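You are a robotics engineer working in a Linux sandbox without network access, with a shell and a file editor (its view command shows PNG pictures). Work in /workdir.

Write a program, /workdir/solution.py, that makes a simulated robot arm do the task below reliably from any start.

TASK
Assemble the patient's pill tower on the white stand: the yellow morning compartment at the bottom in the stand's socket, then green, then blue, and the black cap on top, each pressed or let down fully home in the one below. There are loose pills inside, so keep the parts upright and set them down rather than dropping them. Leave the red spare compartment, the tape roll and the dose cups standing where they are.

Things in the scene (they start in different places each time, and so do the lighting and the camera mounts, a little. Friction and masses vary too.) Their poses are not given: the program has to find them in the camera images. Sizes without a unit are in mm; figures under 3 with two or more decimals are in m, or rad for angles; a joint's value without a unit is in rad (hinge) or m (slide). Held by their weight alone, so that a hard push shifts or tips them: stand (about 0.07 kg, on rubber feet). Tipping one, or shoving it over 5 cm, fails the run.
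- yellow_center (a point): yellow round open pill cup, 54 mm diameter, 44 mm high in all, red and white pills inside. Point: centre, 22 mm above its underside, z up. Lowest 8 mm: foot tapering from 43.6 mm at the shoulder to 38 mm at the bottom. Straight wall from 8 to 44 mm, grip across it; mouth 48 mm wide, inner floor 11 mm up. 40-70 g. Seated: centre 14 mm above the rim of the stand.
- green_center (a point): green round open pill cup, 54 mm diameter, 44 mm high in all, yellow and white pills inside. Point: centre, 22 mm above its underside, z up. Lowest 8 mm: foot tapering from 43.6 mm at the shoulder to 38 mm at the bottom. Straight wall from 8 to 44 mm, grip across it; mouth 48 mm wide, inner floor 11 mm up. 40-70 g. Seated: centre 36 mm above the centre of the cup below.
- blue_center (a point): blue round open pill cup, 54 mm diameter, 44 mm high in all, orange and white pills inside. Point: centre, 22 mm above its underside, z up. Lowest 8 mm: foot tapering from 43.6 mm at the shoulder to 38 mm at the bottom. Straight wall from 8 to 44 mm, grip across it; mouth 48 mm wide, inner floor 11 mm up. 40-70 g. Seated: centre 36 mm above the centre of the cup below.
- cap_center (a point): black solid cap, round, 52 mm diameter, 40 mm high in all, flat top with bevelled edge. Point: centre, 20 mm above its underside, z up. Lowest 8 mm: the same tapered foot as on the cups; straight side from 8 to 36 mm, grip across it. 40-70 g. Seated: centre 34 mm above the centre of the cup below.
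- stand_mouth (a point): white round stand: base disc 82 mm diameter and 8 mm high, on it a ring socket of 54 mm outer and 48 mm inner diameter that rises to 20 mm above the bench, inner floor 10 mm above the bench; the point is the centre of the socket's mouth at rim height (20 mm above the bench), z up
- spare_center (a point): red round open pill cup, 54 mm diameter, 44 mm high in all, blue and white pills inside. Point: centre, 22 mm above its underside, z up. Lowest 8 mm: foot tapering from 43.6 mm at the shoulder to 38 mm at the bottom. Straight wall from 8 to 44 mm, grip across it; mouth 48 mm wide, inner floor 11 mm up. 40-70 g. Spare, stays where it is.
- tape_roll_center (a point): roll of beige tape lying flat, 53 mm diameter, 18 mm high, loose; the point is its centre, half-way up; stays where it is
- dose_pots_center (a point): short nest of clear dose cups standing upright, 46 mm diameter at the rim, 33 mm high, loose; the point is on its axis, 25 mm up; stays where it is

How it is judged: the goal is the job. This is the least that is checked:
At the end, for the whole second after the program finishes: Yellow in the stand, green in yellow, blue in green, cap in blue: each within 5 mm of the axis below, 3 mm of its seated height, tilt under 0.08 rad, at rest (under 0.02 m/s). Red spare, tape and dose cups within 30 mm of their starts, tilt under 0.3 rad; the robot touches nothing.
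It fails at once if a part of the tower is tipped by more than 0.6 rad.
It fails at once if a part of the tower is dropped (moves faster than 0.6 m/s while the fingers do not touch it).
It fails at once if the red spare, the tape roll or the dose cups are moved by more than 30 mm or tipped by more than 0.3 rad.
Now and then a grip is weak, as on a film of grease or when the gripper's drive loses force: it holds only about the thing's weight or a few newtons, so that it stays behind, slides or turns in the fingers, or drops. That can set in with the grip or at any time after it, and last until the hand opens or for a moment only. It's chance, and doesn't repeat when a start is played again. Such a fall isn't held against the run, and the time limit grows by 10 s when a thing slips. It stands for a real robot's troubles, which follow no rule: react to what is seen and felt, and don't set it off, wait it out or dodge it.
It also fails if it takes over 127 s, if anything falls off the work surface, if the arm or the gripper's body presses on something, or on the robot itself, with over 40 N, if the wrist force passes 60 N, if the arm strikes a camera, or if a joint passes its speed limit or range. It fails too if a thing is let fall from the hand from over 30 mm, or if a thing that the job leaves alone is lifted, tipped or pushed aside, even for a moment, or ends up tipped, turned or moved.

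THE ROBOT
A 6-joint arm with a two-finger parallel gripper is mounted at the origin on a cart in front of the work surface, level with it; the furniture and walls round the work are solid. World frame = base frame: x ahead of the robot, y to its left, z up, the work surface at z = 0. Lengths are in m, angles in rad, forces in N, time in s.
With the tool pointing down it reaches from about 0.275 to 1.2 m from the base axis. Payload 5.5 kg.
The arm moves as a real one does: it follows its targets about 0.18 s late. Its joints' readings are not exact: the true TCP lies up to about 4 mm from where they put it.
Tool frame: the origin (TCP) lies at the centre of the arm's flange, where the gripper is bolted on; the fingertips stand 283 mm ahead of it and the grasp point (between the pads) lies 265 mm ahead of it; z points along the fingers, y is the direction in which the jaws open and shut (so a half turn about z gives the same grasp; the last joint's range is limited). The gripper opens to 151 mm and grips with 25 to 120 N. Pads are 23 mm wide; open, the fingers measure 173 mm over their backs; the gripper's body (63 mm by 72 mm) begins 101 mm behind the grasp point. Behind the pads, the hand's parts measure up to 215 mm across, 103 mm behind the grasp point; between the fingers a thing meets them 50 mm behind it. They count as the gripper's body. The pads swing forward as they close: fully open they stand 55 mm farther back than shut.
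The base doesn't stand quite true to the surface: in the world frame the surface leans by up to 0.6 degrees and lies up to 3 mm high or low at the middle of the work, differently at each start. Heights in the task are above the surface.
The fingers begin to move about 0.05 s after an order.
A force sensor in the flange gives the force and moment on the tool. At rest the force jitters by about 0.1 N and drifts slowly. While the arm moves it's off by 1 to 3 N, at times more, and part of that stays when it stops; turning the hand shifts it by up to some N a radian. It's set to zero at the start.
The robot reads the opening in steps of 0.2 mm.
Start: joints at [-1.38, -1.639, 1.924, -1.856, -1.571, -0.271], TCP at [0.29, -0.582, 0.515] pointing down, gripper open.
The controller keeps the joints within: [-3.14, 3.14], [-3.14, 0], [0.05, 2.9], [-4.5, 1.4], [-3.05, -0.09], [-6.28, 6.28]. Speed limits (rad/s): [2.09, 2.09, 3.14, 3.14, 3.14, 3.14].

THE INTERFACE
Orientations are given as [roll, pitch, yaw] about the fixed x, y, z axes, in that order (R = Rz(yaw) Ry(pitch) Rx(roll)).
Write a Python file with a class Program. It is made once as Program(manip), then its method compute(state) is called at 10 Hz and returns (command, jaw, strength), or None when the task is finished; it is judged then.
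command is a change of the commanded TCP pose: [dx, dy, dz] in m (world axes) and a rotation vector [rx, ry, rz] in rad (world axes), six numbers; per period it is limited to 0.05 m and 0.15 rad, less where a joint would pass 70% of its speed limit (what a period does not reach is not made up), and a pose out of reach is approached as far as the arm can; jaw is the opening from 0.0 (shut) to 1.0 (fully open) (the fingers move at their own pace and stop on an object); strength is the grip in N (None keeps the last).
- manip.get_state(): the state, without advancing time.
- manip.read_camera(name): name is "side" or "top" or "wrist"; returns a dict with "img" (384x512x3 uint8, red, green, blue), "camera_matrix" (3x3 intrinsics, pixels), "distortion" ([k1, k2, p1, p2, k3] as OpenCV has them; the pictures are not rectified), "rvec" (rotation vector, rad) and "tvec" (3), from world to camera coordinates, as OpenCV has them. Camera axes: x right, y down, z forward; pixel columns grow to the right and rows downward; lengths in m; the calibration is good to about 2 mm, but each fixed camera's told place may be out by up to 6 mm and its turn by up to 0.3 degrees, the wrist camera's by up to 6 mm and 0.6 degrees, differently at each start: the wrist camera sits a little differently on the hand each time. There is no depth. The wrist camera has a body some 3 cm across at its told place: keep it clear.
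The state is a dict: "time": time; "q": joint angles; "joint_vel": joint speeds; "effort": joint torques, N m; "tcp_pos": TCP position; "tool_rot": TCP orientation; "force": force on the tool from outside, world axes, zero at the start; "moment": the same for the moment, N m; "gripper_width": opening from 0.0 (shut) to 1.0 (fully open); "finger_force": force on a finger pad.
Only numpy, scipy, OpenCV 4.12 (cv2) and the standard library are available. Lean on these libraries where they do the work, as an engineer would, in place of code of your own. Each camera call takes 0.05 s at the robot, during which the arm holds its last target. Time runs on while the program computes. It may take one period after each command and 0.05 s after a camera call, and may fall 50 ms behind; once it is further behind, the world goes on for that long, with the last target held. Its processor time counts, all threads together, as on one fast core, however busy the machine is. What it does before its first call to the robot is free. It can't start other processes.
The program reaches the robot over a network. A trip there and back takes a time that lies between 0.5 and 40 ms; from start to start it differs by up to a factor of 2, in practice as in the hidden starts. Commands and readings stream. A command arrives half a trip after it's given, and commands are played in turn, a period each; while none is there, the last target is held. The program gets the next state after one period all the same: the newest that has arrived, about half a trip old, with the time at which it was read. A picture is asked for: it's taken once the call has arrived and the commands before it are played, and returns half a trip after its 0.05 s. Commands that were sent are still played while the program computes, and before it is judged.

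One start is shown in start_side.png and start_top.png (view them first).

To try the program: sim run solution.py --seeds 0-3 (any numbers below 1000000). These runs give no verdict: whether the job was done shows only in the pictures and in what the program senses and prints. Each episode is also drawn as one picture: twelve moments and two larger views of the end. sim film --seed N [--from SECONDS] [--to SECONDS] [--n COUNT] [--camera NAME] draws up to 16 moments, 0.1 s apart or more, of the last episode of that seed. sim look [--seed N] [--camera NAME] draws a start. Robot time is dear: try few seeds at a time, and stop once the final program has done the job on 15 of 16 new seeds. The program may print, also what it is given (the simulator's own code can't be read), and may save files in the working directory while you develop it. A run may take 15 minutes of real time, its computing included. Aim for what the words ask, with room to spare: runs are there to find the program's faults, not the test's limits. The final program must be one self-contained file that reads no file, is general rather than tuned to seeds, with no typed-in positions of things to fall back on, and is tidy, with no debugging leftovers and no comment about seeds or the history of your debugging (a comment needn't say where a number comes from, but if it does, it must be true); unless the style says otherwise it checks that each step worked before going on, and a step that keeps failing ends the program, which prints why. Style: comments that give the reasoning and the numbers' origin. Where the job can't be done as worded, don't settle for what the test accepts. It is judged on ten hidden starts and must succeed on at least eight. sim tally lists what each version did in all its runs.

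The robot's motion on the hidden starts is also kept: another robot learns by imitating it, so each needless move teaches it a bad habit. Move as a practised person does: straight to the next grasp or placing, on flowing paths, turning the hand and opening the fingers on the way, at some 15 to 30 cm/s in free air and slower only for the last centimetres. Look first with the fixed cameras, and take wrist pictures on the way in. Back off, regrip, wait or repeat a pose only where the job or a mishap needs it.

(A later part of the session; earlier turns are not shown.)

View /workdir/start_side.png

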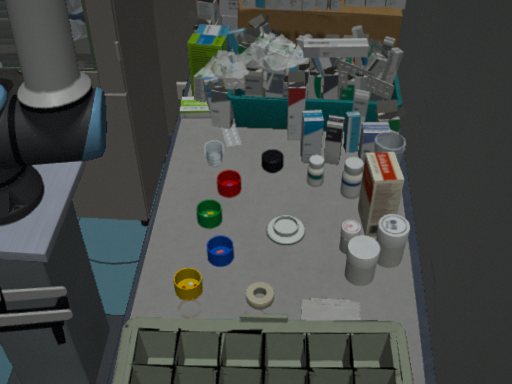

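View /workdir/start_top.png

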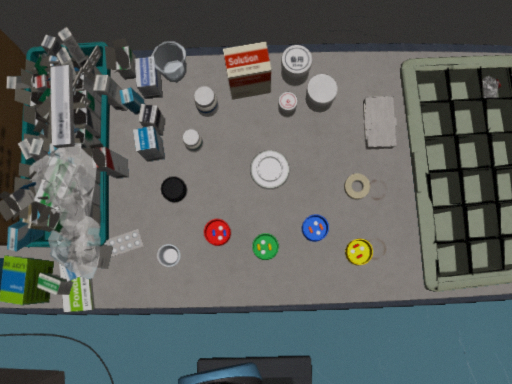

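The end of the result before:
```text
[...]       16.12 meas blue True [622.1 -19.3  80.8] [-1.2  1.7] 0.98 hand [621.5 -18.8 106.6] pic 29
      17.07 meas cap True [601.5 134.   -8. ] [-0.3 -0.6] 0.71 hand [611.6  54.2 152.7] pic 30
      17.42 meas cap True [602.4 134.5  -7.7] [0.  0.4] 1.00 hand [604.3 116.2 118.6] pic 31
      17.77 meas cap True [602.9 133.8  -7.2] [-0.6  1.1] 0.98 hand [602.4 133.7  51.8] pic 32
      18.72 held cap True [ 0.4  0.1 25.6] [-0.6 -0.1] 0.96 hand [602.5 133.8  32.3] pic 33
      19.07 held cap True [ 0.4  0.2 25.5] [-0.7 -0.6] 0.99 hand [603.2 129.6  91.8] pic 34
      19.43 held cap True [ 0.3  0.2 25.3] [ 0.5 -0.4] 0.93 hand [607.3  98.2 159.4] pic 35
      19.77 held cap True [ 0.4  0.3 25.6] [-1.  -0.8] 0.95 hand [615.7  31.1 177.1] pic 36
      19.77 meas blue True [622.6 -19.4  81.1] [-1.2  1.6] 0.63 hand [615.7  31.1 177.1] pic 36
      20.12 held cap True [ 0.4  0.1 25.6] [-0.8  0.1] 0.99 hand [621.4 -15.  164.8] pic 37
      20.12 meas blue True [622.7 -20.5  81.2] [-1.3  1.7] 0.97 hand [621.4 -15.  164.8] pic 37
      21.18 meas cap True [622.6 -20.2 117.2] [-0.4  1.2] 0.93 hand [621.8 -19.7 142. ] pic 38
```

```bash
cd /workdir && md5sum solution.py && cat solution.py
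```

```bash
cd /workdir && sim tally | tail -30; ls; ls dev
```

```text
48b0449a72799908e2e9cd5c7d985042  solution.py
"""Stack the pill tower: yellow, green, blue and the cap on the white stand.

The fixed cameras find the parts. The wrist camera then measures the part in the fingers and
the one it goes on, by fitting their known shapes to their outlines, so that the errors of
the camera's mount and of the arm cancel. The force sensor tells when a part is home.
"""
from dataclasses import dataclass, replace
from itertools import product

import cv2
import numpy as np
from scipy.optimize import least_squares
from scipy.spatial.transform import Rotation

cv2.setNumThreads(1)

MM = 0.001
DT = 0.1
UP = np.array([0.0, 0.0, 1.0])
AROUND = [np.array([np.cos(a), np.sin(a), 0.0]) for a in np.arange(8) * np.pi / 4]

# The hand. Its frame is the tool's, moved to the grasp point.
GRASP_POINT = np.array([0.0, 0.0, 265 * MM])
STROKE = 151 * MM
LINK = 80 * MM          # a link this long swings the pads back the stated 55 mm at full stroke
PAD_HALF = 11.5 * MM
FINGER = 11 * MM        # thickness: (173 - 151) / 2
OPENING = 76 * MM       # 11 mm of air on either side of a cup
GRIP = 25.0             # the least there is: ample for 70 g, and a part that snags can yield
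EMPTY = 44 * MM         # fingers closer than this hold no part
TIP_HEIGHT = 15 * MM    # fingertips above a held part's underside: 7 mm clear of the rim below

# The parts. A part's position is the centre of its underside.
FOOT = 8 * MM
RADIUS = 27 * MM
TALLEST = 44 * MM       # nothing loose in the work area is higher than a cup
CLUTTER = (0.76, 0.22)  # beyond this x or y, tall goods line the bench: no place for a low wrist
TOPPLED = 0.8           # rad: a part that leans more than this is lying on its side

# Motion.
SPEED = 0.28            # m/s in free air: with the pauses for pictures, 22 to 28 cm/s
ACCEL = 0.8             # m/s^2: under a tenth of g, so that the pills stay put
TOUCH = 3.0             # N: well above the 0.5 N by which the force jitters at a creep
BUMP = 8.0              # N: well above the 3 N by which the sensor is off while the arm moves
CREEP = 0.6 * MM        # per period: contact is about 17 N/mm stiff and the arm stops late
TRIES = 5               # per part; a try takes 5 to 15 s of the 127

# Vision.
BLUR = 0.02             # s: pictures taken at 0.23 m/s were seen to be out by up to 5 mm
EDGE_BIAS = 0.45        # px by which outlines read too small, from views at several distances


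class Mishap(Exception):
    """A step did not work, but the part can be fetched again."""


class Failure(Exception):
    """The job cannot go on."""


def unit(v):
    return v / np.linalg.norm(v, axis=-1, keepdims=True)


def flat(v):
    return np.hypot(v[..., 0], v[..., 1])


def capped(v, limit):
    return v * min(1.0, limit / (np.linalg.norm(v) + 1e-12))


def tilt(axis):
    return float(np.arctan2(flat(axis), axis[2]))


def swing(a, b):
    """The least rotation that takes direction a to direction b."""
    return Rotation.align_vectors([b], [a])[0]


def pointing_down(yaw):
    return Rotation.from_euler("xyz", [np.pi, 0.0, yaw])


def tip_reach(width):
    """How far the fingertips stand ahead of the grasp point: 18 mm when shut."""
    return 18 * MM - LINK + np.sqrt(LINK ** 2 - (min(width, STROKE) / 2) ** 2)


# ---------------------------------------------------------------------------------- vision

@dataclass
class Pose:
    pos: np.ndarray
    axis: np.ndarray
    cov: np.ndarray
    support: float = 0.0    # share of the unhidden outline on which an edge was found
    edges: int = 0          # number of such edge points, of about 100 on a whole outline


def spread(across, up):
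    return np.diag([across ** 2, across ** 2, up ** 2])


class Part:
    """A round thing, given by the circles (radius, height in mm) that make its outline.

    A cup also has a range of hues, and the least saturation and chroma of its shaded wall."""

    def __init__(self, name, rings, seat=None, hue=None, palest=None):
        self.name, self.hue, self.palest = name, hue, palest
        self.rings = np.array(rings) * MM
        self.height = self.rings[:, 1].max()
        self.seat = seat        # height of the underside of a part seated in this one
        self.lean_doubt = 0.05 if hue else 0.02     # black on black, the cap's tilt barely shows
        self.pose = None
        self.seen_from = None   # where the wrist camera was when it last measured the part

    def circles(self, pose, n=64):
        u = unit(np.cross(pose.axis, np.eye(3)[np.argmin(np.abs(pose.axis))]))
        a = np.linspace(0, 2 * np.pi, n, endpoint=False)[:, None]
        circle = np.cos(a) * u + np.sin(a) * np.cross(pose.axis, u)
        return np.array([pose.pos + h * pose.axis + r * circle for r, h in self.rings])

    def bottom(self):
        return self.circles(self.pose)[..., 2].min()

    def top(self):
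        return self.circles(self.pose)[..., 2].max()

    def colour(self, rgb):
        """Where a picture has this part's colour. The limits are wide enough for shaded walls and
        for haze on the lens, which lifts black to about 70; the bench is grey and over 120."""
        hue, sat, val = cv2.split(cv2.cvtColor(rgb, cv2.COLOR_RGB2HSV))
        chroma = sat * (val / 255)
        if self.hue:
            vivid = (sat > self.palest[0]) & (chroma > self.palest[1])
            return vivid & (hue >= self.hue[0]) & (hue <= self.hue[1])
        if self.name == "cap":
            return (val < 90) & (chroma < 18)
        return (sat < 70) & (val > 100)


def make_parts():
    # The radii are those that the pictures show, a little under the stated ones: the outlines
    # are faceted, and what shows of the stand is the bright top of its disc, up to the bevel.
    # Green is the palest in shade; yellow must stay clear of the tape, blue of the fingers.
    cup = [(26.8, 44), (26.8, 8), (19, 0)]
    return [Part("stand", [(40.1, 6)], seat=12 * MM),
            Part("yellow", cup, seat=36 * MM, hue=(17, 40), palest=(60, 16)),
            Part("green", cup, seat=36 * MM, hue=(48, 88), palest=(35, 8)),
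            Part("blue", cup, seat=36 * MM, hue=(102, 128), palest=(45, 13)),
            Part("cap", [(25.5, 36), (25.5, 8), (19, 0), (23, 40)])]


def balanced(img):
    """The picture with the bench made neutral, so that tinted light does not pass for a cup.
    The bench makes up most of the greyish pixels in the middle of every camera's view."""
    middle = img[40:300:4, 100:412:4].reshape(-1, 3).astype(float)
    grey = middle[(middle.max(1) > 70) & (np.ptp(middle, axis=1) < 0.3 * middle.max(1))]
    if len(grey) < 500:
        return img
    bench = np.median(grey, axis=0)
    return cv2.transform(img, np.diag(bench.mean() / bench))


class View:
    """A picture with its camera, and a mask of what is known to be in the way."""

    def __init__(self, picture):
        self.img = balanced(np.ascontiguousarray(picture["img"]))
        self.K = np.array(picture["camera_matrix"], float)
        self.dist = np.array(picture["distortion"], float)
        self.R = cv2.Rodrigues(np.array(picture["rvec"], float))[0]
        self.eye = -self.R.T @ np.array(picture["tvec"], float)
        self.hidden = np.zeros(self.img.shape[:2], np.uint8)
        self.hand_pos = self.hand_rot = None    # known for wrist pictures

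    def project(self, points):
        """Pixels of world points, and their derivatives by the points."""
        local = (points.reshape(-1, 3) - self.eye) @ self.R.T
        uv, jac = cv2.projectPoints(local, np.zeros(3), np.zeros(3), self.K, self.dist)
        return uv.reshape(-1, 2), jac[:, 3:6].reshape(-1, 2, 3) @ self.R

    def at_height(self, pixels, z):
        xy = cv2.undistortPoints(np.array(pixels, float).reshape(-1, 1, 2), self.K, self.dist)
        rays = np.c_[xy.reshape(-1, 2), np.ones(len(xy))] @ self.R
        return self.eye + rays * ((z - self.eye[2]) / rays[:, 2:])

    def hull(self, points):
        return cv2.convexHull(self.project(points)[0].astype(np.float32))

    def hide(self, points):
        hull = self.hull(points).round().astype(np.int32)
        cv2.fillConvexPoly(self.hidden, hull, 1)
        cv2.polylines(self.hidden, [hull], True, 1, 7)

    def shows(self, uv):
        inside = ((uv > 4) & (uv < np.array(self.hidden.shape[::-1]) - 5)).all(1)
        u, v = uv[inside].round().astype(int).T
        inside[inside] = self.hidden[v, u] == 0
        return inside

    def profiles(self, uv, normals, steps):
        """Colours along each normal, averaged over three pixels of the edge."""
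        line = uv[:, None] + steps[:, None] * normals[:, None]
        along = normals[:, None, ::-1] * [1, -1]
        return np.mean([cv2.remap(self.img, (line + k * along).astype(np.float32), None,
                                  cv2.INTER_LINEAR) for k in (-1, 0, 1)], 0, dtype=np.float32)

    def against_bench(self):
        """Brightness as a share of the surroundings', which takes out the lighting."""
        grey = cv2.cvtColor(self.img, cv2.COLOR_RGB2GRAY)
        return grey / (cv2.medianBlur(grey, 101) + 1.0)


def outline(view, part, pose, with_crease):
    """Model points on the part's edges, their outward normals in the picture, and which of them
    are on the crease: the near top edge, between lit top and shaded wall, which gives the tilt."""
    circles = part.circles(pose)
    points = circles.reshape(-1, 3)
    uv = view.project(points)[0]
    a = cv2.convexHull(uv.astype(np.float32), returnPoints=False).ravel()
    b = np.roll(a, -1)
    run = np.r_[0, np.cumsum(np.linalg.norm(uv[b] - uv[a], axis=1))]
    k, share = np.divmod(np.interp(np.arange(90) / 90 * run[-1], run, np.arange(len(run))), 1)
    a, b = a[k.astype(int)], b[k.astype(int)]
    edge = points[a] + share[:, None] * (points[b] - points[a])
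    normals = unit(uv[b] - uv[a])[:, ::-1] * [1, -1]
    lit_from_above = tilt(pose.axis) < TOPPLED and pose.axis @ (view.eye - pose.pos) > 0
    if with_crease and len(circles) > 1 and lit_from_above:
        top, low = uv.reshape(len(circles), -1, 2)[:2]
        out = unit(np.roll(top, -1, 0) - np.roll(top, 1, 0))[:, ::-1] * [1, -1]
        out *= np.sign(np.sum(out * (top - top.mean(0)), 1))[:, None]
        wall_shows = np.sum((low - top) * out, 1) > 7
        edge, normals = np.r_[edge, circles[0][wall_shows]], np.r_[normals, out[wall_shows]]
    return edge, normals, np.arange(len(edge)) >= 90


def strongest(strength, allowed, steps):
    """The highest allowed peak of each row, to a fraction of a step, and whether there is one."""
    before, here, after = strength[:, :-2], strength[:, 1:-1], strength[:, 2:]
    peaks = np.where((here >= before) & (here > after) & allowed[:, 1:-1], here, 0)
    at = np.arange(len(peaks)), peaks.argmax(1)
    bend = np.minimum(before[at] - 2 * here[at] + after[at], -1e-6)
    fraction = 0.5 * (before[at] - after[at]) / bend
    return steps[1:-1][at[1]] + fraction * (steps[1] - steps[0]), peaks[at] > 0


def edge_profiles(view, uv, normals, reach):
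    """At half-pixel steps along the normals: the colour 2.5 px in and out, and the change."""
    steps = np.arange(-reach - 3, reach + 3.1, 0.5)
    rgb = view.profiles(uv, normals, steps)
    change = rgb[:, 4:] - rgb[:, :-4]
    change = (change[:, 3:-5] + change[:, 4:-4] + change[:, 5:-3]) / 3
    rgb = rgb.round().astype(np.uint8)
    return steps[6:-6], rgb[:, 1:-11], rgb[:, 11:-1], change


def find_edges(view, part, pose, uv, normals, crease, reach):
    """How far along each normal the part's edge lies, and whether one was found."""
    steps, inner, outer, change = edge_profiles(view, uv, normals, reach)
    darkening = -change.mean(-1)
    not_finger = (outer.max(-1) > 45) | (np.ptp(outer, axis=-1) > 18)
    if part.name == "stand":
        strength = darkening
        allowed = not_finger & (np.ptp(outer, axis=-1) < 50) & (strength > 8)
    else:
        beyond = part.colour(outer)
        if part.hue and view.hand_pos is not None and tilt(pose.axis) < TOPPLED:
            # Close up, go by colour alone, or the grey socket under a cup passes for its wall.
            # The flanks of a lying cup are too dark for that.
            change = change + darkening[..., None]
        strength = np.where(crease[:, None], darkening, np.linalg.norm(change, axis=-1))
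        allowed = np.where(crease[:, None], beyond & (strength > 3),
                           ~beyond & not_finger & (strength > 5))
    offset, found = strongest(strength, allowed & part.colour(inner), steps)
    return offset + EDGE_BIAS * ~crease, found


def fit(view, part, guess, lean=0.01, reaches=(14, 6, 3, 3)):
    """The pose that best agrees with the picture and the guess, whose axis is good to `lean`.

    Robust Gauss-Newton on position, rotation and a common edge offset in pixels, with the edges
    found anew in each round within a shrinking reach. The offset is left free for the stand,
    because the lighting moves the edge in its bevel."""
    prior = np.diag([0, 0, 0, *[lean ** -2] * 3, (0.7 if part.name == "stand" else 0.05) ** -2])
    prior[:3, :3] = np.linalg.inv(guess.cov)
    x, pose, noise = np.zeros(7), guess, 0.6
    for reach in reaches:
        # From afar the two edges of the cap's bevel could be mistaken for each other.
        points, normals, crease = outline(view, part, pose, part.hue or reach <= 3)
        uv, jac = view.project(points)
        shown = view.shows(uv)
        offset, found = find_edges(view, part, pose, uv, normals, crease, reach)
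        found &= shown
        if found.sum() < 15:
            return replace(guess, support=0.0, edges=0)
        push = np.einsum("ni,nij->nj", normals, jac)
        A = np.c_[push, np.cross(points - pose.pos, push), np.ones(len(push))][found]
        offset, dx = offset[found] - x[6], np.zeros(7)
        for scale in np.geomspace(reach, noise, 6):
            weight = (1 + ((offset - A @ dx) / scale) ** 2) ** -2 / noise ** 2
            information = A.T @ (weight[:, None] * A) + prior
            dx = np.linalg.solve(information, A.T @ (weight * offset) - prior @ x)
        x += dx
        edges = int(np.sum(np.abs(offset - A @ dx) < 1.2))
        pose = Pose(guess.pos + x[:3], Rotation.from_rotvec(x[3:6]).apply(guess.axis),
                    np.linalg.inv(information)[:3, :3], edges / max(shown.sum(), 30), edges)
    return pose


def blobs(view, part, height):
    """World points, at the given height, of patches of about the part's colour and size."""
    mask = part.colour(view.img) & (view.hidden == 0)
    if part.name == "stand":
        mask &= view.against_bench() > 1.12
    mask = cv2.morphologyEx(mask.astype(np.uint8), cv2.MORPH_OPEN, np.ones((3, 3)))
    for contour in cv2.findContours(mask, cv2.RETR_EXTERNAL, cv2.CHAIN_APPROX_SIMPLE)[0]:
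        m = cv2.moments(cv2.convexHull(contour))
        if m["m00"] < 100:
            continue
        centre = view.at_height([m["m10"] / m["m00"], m["m01"] / m["m00"]], height)[0]
        whole = cv2.contourArea(view.hull(part.circles(Pose(centre, UP, None), 16)))
< truncated lines 327-642 >
...inv()).as_rotvec(), 0.13)
            turned = eased
            here = np.array([np.interp(clock, times, column) for column in path.T])
            yield self.command(here + drift, Rotation.from_rotvec(turn) * self.rot)
        return True

    # The job.

    def assemble(self):
        """The whole job. It ends with the fingertips 30 mm above the cap."""
        self.survey()
        for part in self.parts[1:]:
            for _ in range(TRIES):
                try:
                    yield from self.pick(part)
                    yield from self.place(part)
                    break
                except Mishap as why:
                    print(f"{self.state['time']:.1f} s, {part.name}: {why}.")
                    yield from self.find_again(part)
                    if self.seated(part.pose):
                        break
            else:
                raise Failure(f"the {part.name} is not in place after {TRIES} tries")
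            self.tower.append(part)
        cap, rot = self.tower[-1], self.rot
        end = np.r_[self.pos[:2], cap.pose.pos[2] + cap.height + 30 * MM + tip_reach(OPENING)]
        yield from self.follow(rounded([self.pos, end], []), lambda: (end, rot))
        yield from self.wait(4, lambda: self.caught_up(5 * MM))
        print("The tower is complete.")

    def survey(self):
        """Look with all cameras while the arm is still at rest and out of their way."""
        self.pos, self.rot = self.hand()
        top, side, wrist = (View(self.manip.read_camera(n)) for n in ("top", "side", "wrist"))
        self.mount_rot = self.rot.inv() * Rotation.from_matrix(wrist.R.T)
        self.mount_pos = self.rot.inv().apply(wrist.eye - self.pos)
        self.wrist_view(wrist)
        for part in self.parts:
            part.pose = locate(top, side, part)
        self.bystanders = bystanders(top, self.parts)
        # Facing the stand, the wrist camera looks back over it at the fingers.
        self.yaw = np.arctan2(*self.parts[0].pose.pos[1::-1])

    def share_correction(self, shift):
        """The top camera's error is much the same for all things, and so is the bench's height."""
        self.bystanders = self.bystanders + shift * [1, 1, 0]
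        for part in self.parts:
            if part.seen_from is None:
                part.pose = Pose(part.pose.pos + shift, UP, spread(4 * MM, 1.5 * MM))

    def neighbours(self, part):
        """Points of the things round a part that reach above its foot, relative to its middle
        in x and y, and at their own height."""
        others = [p.circles(p.pose, 32).reshape(-1, 3) for p in self.parts if p is not part]
        points = np.vstack([self.bystanders, *others])
        points = points[points[:, 2] > part.bottom() + FOOT + 3 * MM]
        points = points - (part.pose.pos + part.height / 2 * part.pose.axis) * [1, 1, 0]
        return points[flat(points) < 0.11]

    def clear_above(self, part):
        """The height to get over before moving or turning next to a part that has strayed up to
        its neighbours. The finger links, which reach farther, only meet the tall ones."""
        points = self.neighbours(part)
        near = flat(points) < np.where(points[:, 2] > TALLEST + 10 * MM, 75 * MM, 50 * MM)
        return points[near, 2].max(initial=0.0)

    def grasp_yaw(self, part):
        """The yaw nearest the usual one that leaves the hand 6 mm of room, or else the most.
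        A lying part allows only one."""
        points, axis = self.neighbours(part), part.pose.axis
        # Each point is held against a finger or, if it is high enough, against the finger's links,
        # which reach 82 mm from the axis.
        tall = points[:, 2:] > part.bottom() + TIP_HEIGHT + 40 * MM
        middle = np.where(tall, [0, 41 * MM], [0, (OPENING + FINGER) / 2])
        half = np.where(tall, [20 * MM, 41 * MM], [PAD_HALF, FINGER / 2])

        def room(yaw):
            c, s = np.cos(yaw), np.sin(yaw)
            gaps = np.abs(np.abs(points[:, :2] @ [[c, -s], [s, c]]) - middle) - half
            return gaps.max(1).min(initial=6 * MM)

        def merit(yaw):
            # If the part leans towards a finger, that finger dips to what the part stands on.
            dip = (OPENING / 2 + FINGER) * abs(axis[:2] @ [-np.sin(yaw), np.cos(yaw)])
            return room(yaw) - max(dip - 3 * MM, 0) - 0.5 * MM * abs(yaw - self.yaw)

        if tilt(axis) < TOPPLED:
            return max(self.yaw + np.linspace(-np.pi / 2, np.pi / 2, 25), key=merit)
        yaw = np.arctan2(-axis[1], -axis[0])
        if room(yaw) < 0:
            raise Failure(f"the {part.name} lies against something, with no room for the fingers")
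        return yaw

    def grasp(self, part, yaw):
        """The hand's pose for gripping a part: along its axis, or, if it is lying, at 45 degrees
        over its mouth, so that another 45 degrees past the vertical stand it up."""
        axis = part.pose.axis if tilt(part.pose.axis) > 0.06 else UP
        pos = part.pose.pos + (TIP_HEIGHT + tip_reach(2 * RADIUS)) * axis
        if tilt(axis) > TOPPLED:
            axis = unit(axis + UP)
        return pos, swing(UP, axis) * pointing_down(yaw)

    def way_to(self, part, end, rot):
        """The path to a grasp, and the lengths of its straight first and last stretches."""
        lean = max(tilt(-r.apply(UP)) for r in (rot, self.rot))
        tips = tip_reach(OPENING) + (OPENING / 2 + FINGER) * np.sin(lean)
        fall = max(part.top(), TALLEST, self.clear_above(part)) + 8 * MM + tips - end[2]
        across = flat(end - self.pos)
        if len(self.tower) == 1 and across > 0.25 and self.pos[2] > 0.2:    # down from the rest pose
            return rounded([self.pos, end + (fall + 50 * MM) * UP, end], [(0.1, 50 * MM)]), 0.0, fall
        if (rot * self.rot.inv()).magnitude() < 0.1 and lean < 0.1 and (
                across < 8 * MM or (across < 40 * MM and self.pos[2] > end[2] + fall + 10 * MM)):
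            corner = np.r_[end[:2], self.pos[2]]                            # already over it
            return rounded([self.pos, corner, end], [(across, 10 * MM)]), 0.0, fall
        # Up until the fingertips are clear of the tower, and level for the 70 mm past it.
        clear = max(self.tower_top(), TALLEST) + 6 * MM + tips
        rise = max(clear - self.pos[2], 0)
        top = max(clear + 15 * MM, end[2] + fall + 25 * MM)
        tail = np.clip(flat(end - self.seat()) - 70 * MM, 20 * MM, 0.12)
        approach = -rot.apply(UP) if tilt(part.pose.axis) < TOPPLED else UP
        fall /= approach[2]
        return arch(self.pos, end, top, rise, fall, 30 * MM, tail, approach), rise, fall

    def pick(self, part):
        """Go to the part, measuring it on the way in, and grip it."""
        yaw, sighted = self.grasp_yaw(part), False

        def watch():
            nonlocal sighted
            if self.bumped():
                raise Mishap("the hand met something on the way down")
            if flat(self.hand()[0] - self.grasp(part, yaw)[0]) < 0.1 and self.picture_due():
                before, first = part.pose.pos, all(p.seen_from is None for p in self.parts)
                if self.measure(self.wrist_view(), part):
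                    sighted = True
                    if first:
                        self.share_correction(part.pose.pos - before)

        end, rot = self.grasp(part, yaw)
        flange = end - rot.apply(GRASP_POINT)
        if tilt(-rot.apply(UP)) > 0.6 and (flange[:2] > CLUTTER).any():
            raise Failure(f"the {part.name} lies so that the wrist would have to lean into the clutter")
        path, rise, fall = self.way_to(part, end, rot)
        if not (yield from self.follow(path, lambda: self.grasp(part, yaw), watch, rise,
                                       gate=fall - 4 * MM, sure=lambda: sighted)):
            raise Mishap("it is not where it was seen")

        # The fingers need 0.2 s to reach the part, in which the arm makes up its last 4 mm.
        yield from self.wait(5, lambda: self.caught_up(4 * MM))
        self.opening = 0.0
        yield from self.wait(6, lambda: self.state["finger_force"] > 5 and self.width < 60 * MM)
        if not EMPTY < self.width < 60 * MM:
            raise Mishap(f"the fingers closed to {self.width / MM:.0f} mm, not on the part")
        # The pads centre the part between them and square it up.
        pos, rot = self.hand()
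        self.held = replace(part.pose, pos=rot.inv().apply(part.pose.pos - pos) * [1, 0, 1],
                            axis=unit(rot.inv().apply(part.pose.axis) * [1, 0, 1]))

    def check_grip(self, part):
        """Keep track of the held part. Fingers that have lost it close within a period."""
        part.pose = self.held_in_world(*self.hand())
        if self.width < EMPTY:
            raise Mishap("it slipped out of the fingers")

    def carry(self, part):
        """Bring the held part over the tower and down to just short of its seat."""
        below, gripped, origin = self.tower[-1], self.held.pos, part.pose.pos
        yaw, felt, sighted, in_hand = self.yaw, GRIP, False, False
        if tilt(-self.held.axis) > 0.5:
            # The hand will lean, wrist camera down: let it lean to the robot, off the clutter.
            yaw = 2.7 if self.rot.as_euler("xyz")[2] > 0.4 else -1.9
        upright = pointing_down(yaw)

        def goal():
            axis = upright.apply(self.held.axis)
            rot = swing(axis, UP) * upright if tilt(axis) > 0.05 else upright
            return self.seat() + self.seat_doubt() * UP - rot.apply(self.held.pos), rot

        def watch():
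            nonlocal felt, sighted, in_hand
            self.check_grip(part)
            if self.bumped():
                return True
            off = part.pose.pos - self.seat()
            before, felt = felt, self.state["finger_force"]
            if self.picture_due() or abs(felt - before) > GRIP / 3:     # the grip has changed
                view = self.wrist_view()
                in_hand = self.measure_held(view, part)
                if flat(off) < 75 * MM and (off[2] > FOOT or not sighted):
                    sighted |= self.measure(view, below, lean=0.003)
                slid = np.linalg.norm(self.held.pos - gripped)
                lifted = self.held_in_world(view.hand_pos, view.hand_rot).pos[2] - origin[2]
                if slid > 5 * MM and lifted < 4 * MM and flat(part.pose.pos - origin) < 10 * MM:
                    raise Mishap("it stayed behind")
            return False

        self.pictured = self.state["time"]
        end = goal()[0]
        rise = max(25 * MM, self.clear_above(part) + 5 * MM - part.bottom())
        fall = FOOT + 8 * MM
        top = max(self.pos[2] + max(TALLEST + 18 * MM - part.bottom(), rise + 10 * MM),
                  end[2] + fall + 18 * MM)
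        # The climb is over 75 mm short of the tower, before a finger could touch it.
        lead = np.clip(flat(end - self.pos) - 75 * MM, 20 * MM, 80 * MM)
        path = arch(self.pos, end, top, rise, fall, lead, 30 * MM)
        if not (yield from self.follow(path, goal, watch, rise, gate=fall - 4 * MM,
                                       sure=lambda: sighted and in_hand, end_speed=0.018, braking=4.0)):
            missing = below if in_hand else part
            raise Failure(f"the wrist camera does not find the {missing.name} where it should be")

    def press_home(self, part):
        """Creep down to contact. False if that comes too soon, with the foot on the rim."""
        # In a weak grip the part slides up before the force is felt, hence the floor.
        floor = self.pos[2] - 2 * self.seat_doubt() - 2 * MM
        while self.pushed_up() < TOUCH and self.pos[2] > floor:
            yield self.command(self.pos - CREEP * UP, self.rot)
            self.check_grip(part)
        # Take back the steps that the arm has yet to make.
        contact = np.r_[self.pos[:2], self.hand()[0][2]]
        if self.too_high(part.pose):
            yield self.command(contact, self.rot)
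            self.measure_held(self.wrist_view(), part)      # it may only have slid in the fingers
            self.check_grip(part)
            if self.too_high(part.pose):
                return False
        self.let_go()
        yield self.command(contact, self.rot)
        return True

    def let_go(self):
        self.opening, self.held = OPENING, None

    def place(self, part):
        """Seat the held part, let go, and check with the wrist camera that it stays home."""
        for _ in range(3):
            yield from self.carry(part)
            if (yield from self.press_home(part)):
                break
        else:
            raise Failure(f"the {part.name} keeps catching on the rim")
        yield from self.wait(6, lambda: self.width > OPENING - 10 * MM)
        part.seen_from = None
        if not (self.measure(self.wrist_view(), part, part.lean_doubt) and self.seated(part.pose)):
            raise Mishap("it is not seated")

    def find_again(self, part):
        """Open the hand and find where the part has come to rest: two wrist pictures must agree.
        If it is out of that camera's sight, the fixed cameras tell where to take the hand."""
        self.let_go()
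        # The part may now be under the fingers: call off any descent that is still to be made.
        overrun = np.clip(self.hand()[0][2] - self.pos[2], 0, 45 * MM)
        yield self.command(self.pos + overrun * UP, self.rot)
        yield from self.wait(6, lambda: self.width > OPENING - 10 * MM)
        bench = self.parts[0].pose.pos[2]
        rims = [self.tower_top() - FOOT / 2, bench + TALLEST - FOOT / 2]
        hover, last = self.tower_top() + TALLEST + 30 * MM, None
        for _ in range(10):
            view = self.wrist_view()
            pose = search(view, part, bench, rims)
            if pose and last and np.linalg.norm(pose.pos - last.pos) < 2 * MM:
                break
            last = pose
            if pose is None:
                for camera in ("side", "top"):
                    pose = pose or search(View(self.manip.read_camera(camera)), part, bench, rims)
                end = np.r_[pose.pos[:2], hover] if pose else self.pos + [-20 * MM, 0, 40 * MM]
                top, hover = max(hover, end[2]), hover + 10 * MM
                rise = max(hover - 30 * MM - self.pos[2], 0)
                yield from self.follow(arch(self.pos, end, top, rise, 0, 30 * MM, 30 * MM),
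                                       lambda: (end, pointing_down(self.yaw)), rise=rise)
            yield from self.wait(2)
        else:
            raise Failure(f"the {part.name} is not to be found")
        part.pose, part.seen_from = replace(pose, cov=spread(2 * MM, 2 * MM)), view.eye
        if tilt(pose.axis) > np.pi - TOPPLED:
            raise Failure(f"the {part.name} has landed upside down")
        if tilt(pose.axis) > TOPPLED and part.hue:
            print(f"The {part.name} cup has fallen over: its pills must be checked.")
```

```text
versions 1-4: 20 runs
version 5, dev/run.py: 4 runs, on seeds 12-15; peak wrist force 64 N, highest fall 114 mm, largest shift of a thing to be left alone 0 mm
version 6, dev/run.py: 5 runs, on seeds 12-13,15-17; peak wrist force 64 N, highest fall 105 mm, largest shift of a thing to be left alone 0 mm
version 7, dev/run.py: 3 runs, on seeds 12,16-17; peak wrist force 61 N, highest fall 62 mm, largest shift of a thing to be left alone 0 mm
version 8, dev/run.py: 12 runs, on seeds 18-29; peak wrist force 16 N, highest fall 0 mm, largest shift of a thing to be left alone 0 mm
version 9, dev/run.py: 6 runs, on seeds 12-13,30-33; peak wrist force 40 N, highest fall 782 mm, largest shift of a thing to be left alone 31 mm
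version 10, dev/run.py: 3 runs, on seeds 30,34-35; peak wrist force 24 N, highest fall 104 mm, largest shift of a thing to be left alone 9 mm
version 11, dev/run.py: 3 runs, on seeds 34-36; peak wrist force 23 N, highest fall 63 mm, largest shift of a thing to be left alone 1 mm
version 12, dev/run.py: 3 runs, on seeds 17,33,35; peak wrist force 60 N, highest fall 63 mm, largest shift of a thing to be left alone 9 mm
version 13, dev/run.py: 2 runs, on seeds 33,35; peak wrist force 12 N, highest fall 64 mm, largest shift of a thing to be left alone 0 mm
version 14, solution.py: 16 runs, on seeds 1000-1015; peak wrist force 15 N, highest fall 0 mm, largest shift of a thing to be left alone 0 mm
version 15, dev/run.py: 2 runs, on seeds 1003,1011; peak wrist force 11 N, highest fall 0 mm, largest shift of a thing to be left alone 0 mm
version 16, dev/run.py: 5 runs, on seeds 11,19,26,1003,1011; peak wrist force 16 N, highest fall 0 mm, largest shift of a thing to be left alone 0 mm
The program as it stands hasn't run.
data
dev
pics
solution.py
start_side.png
start_top.png
d1.py
d2.py
d3.py
d4.py
mk.py
old_solution.py
ortho.py
ov.py
probe0.py
probe1.py
replay.py
run.py
show.py
stats.py
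stress.py
t1.py
v1.py
v2.py
v3.py
v4.py
v5.py
vis.py
weak.py
```

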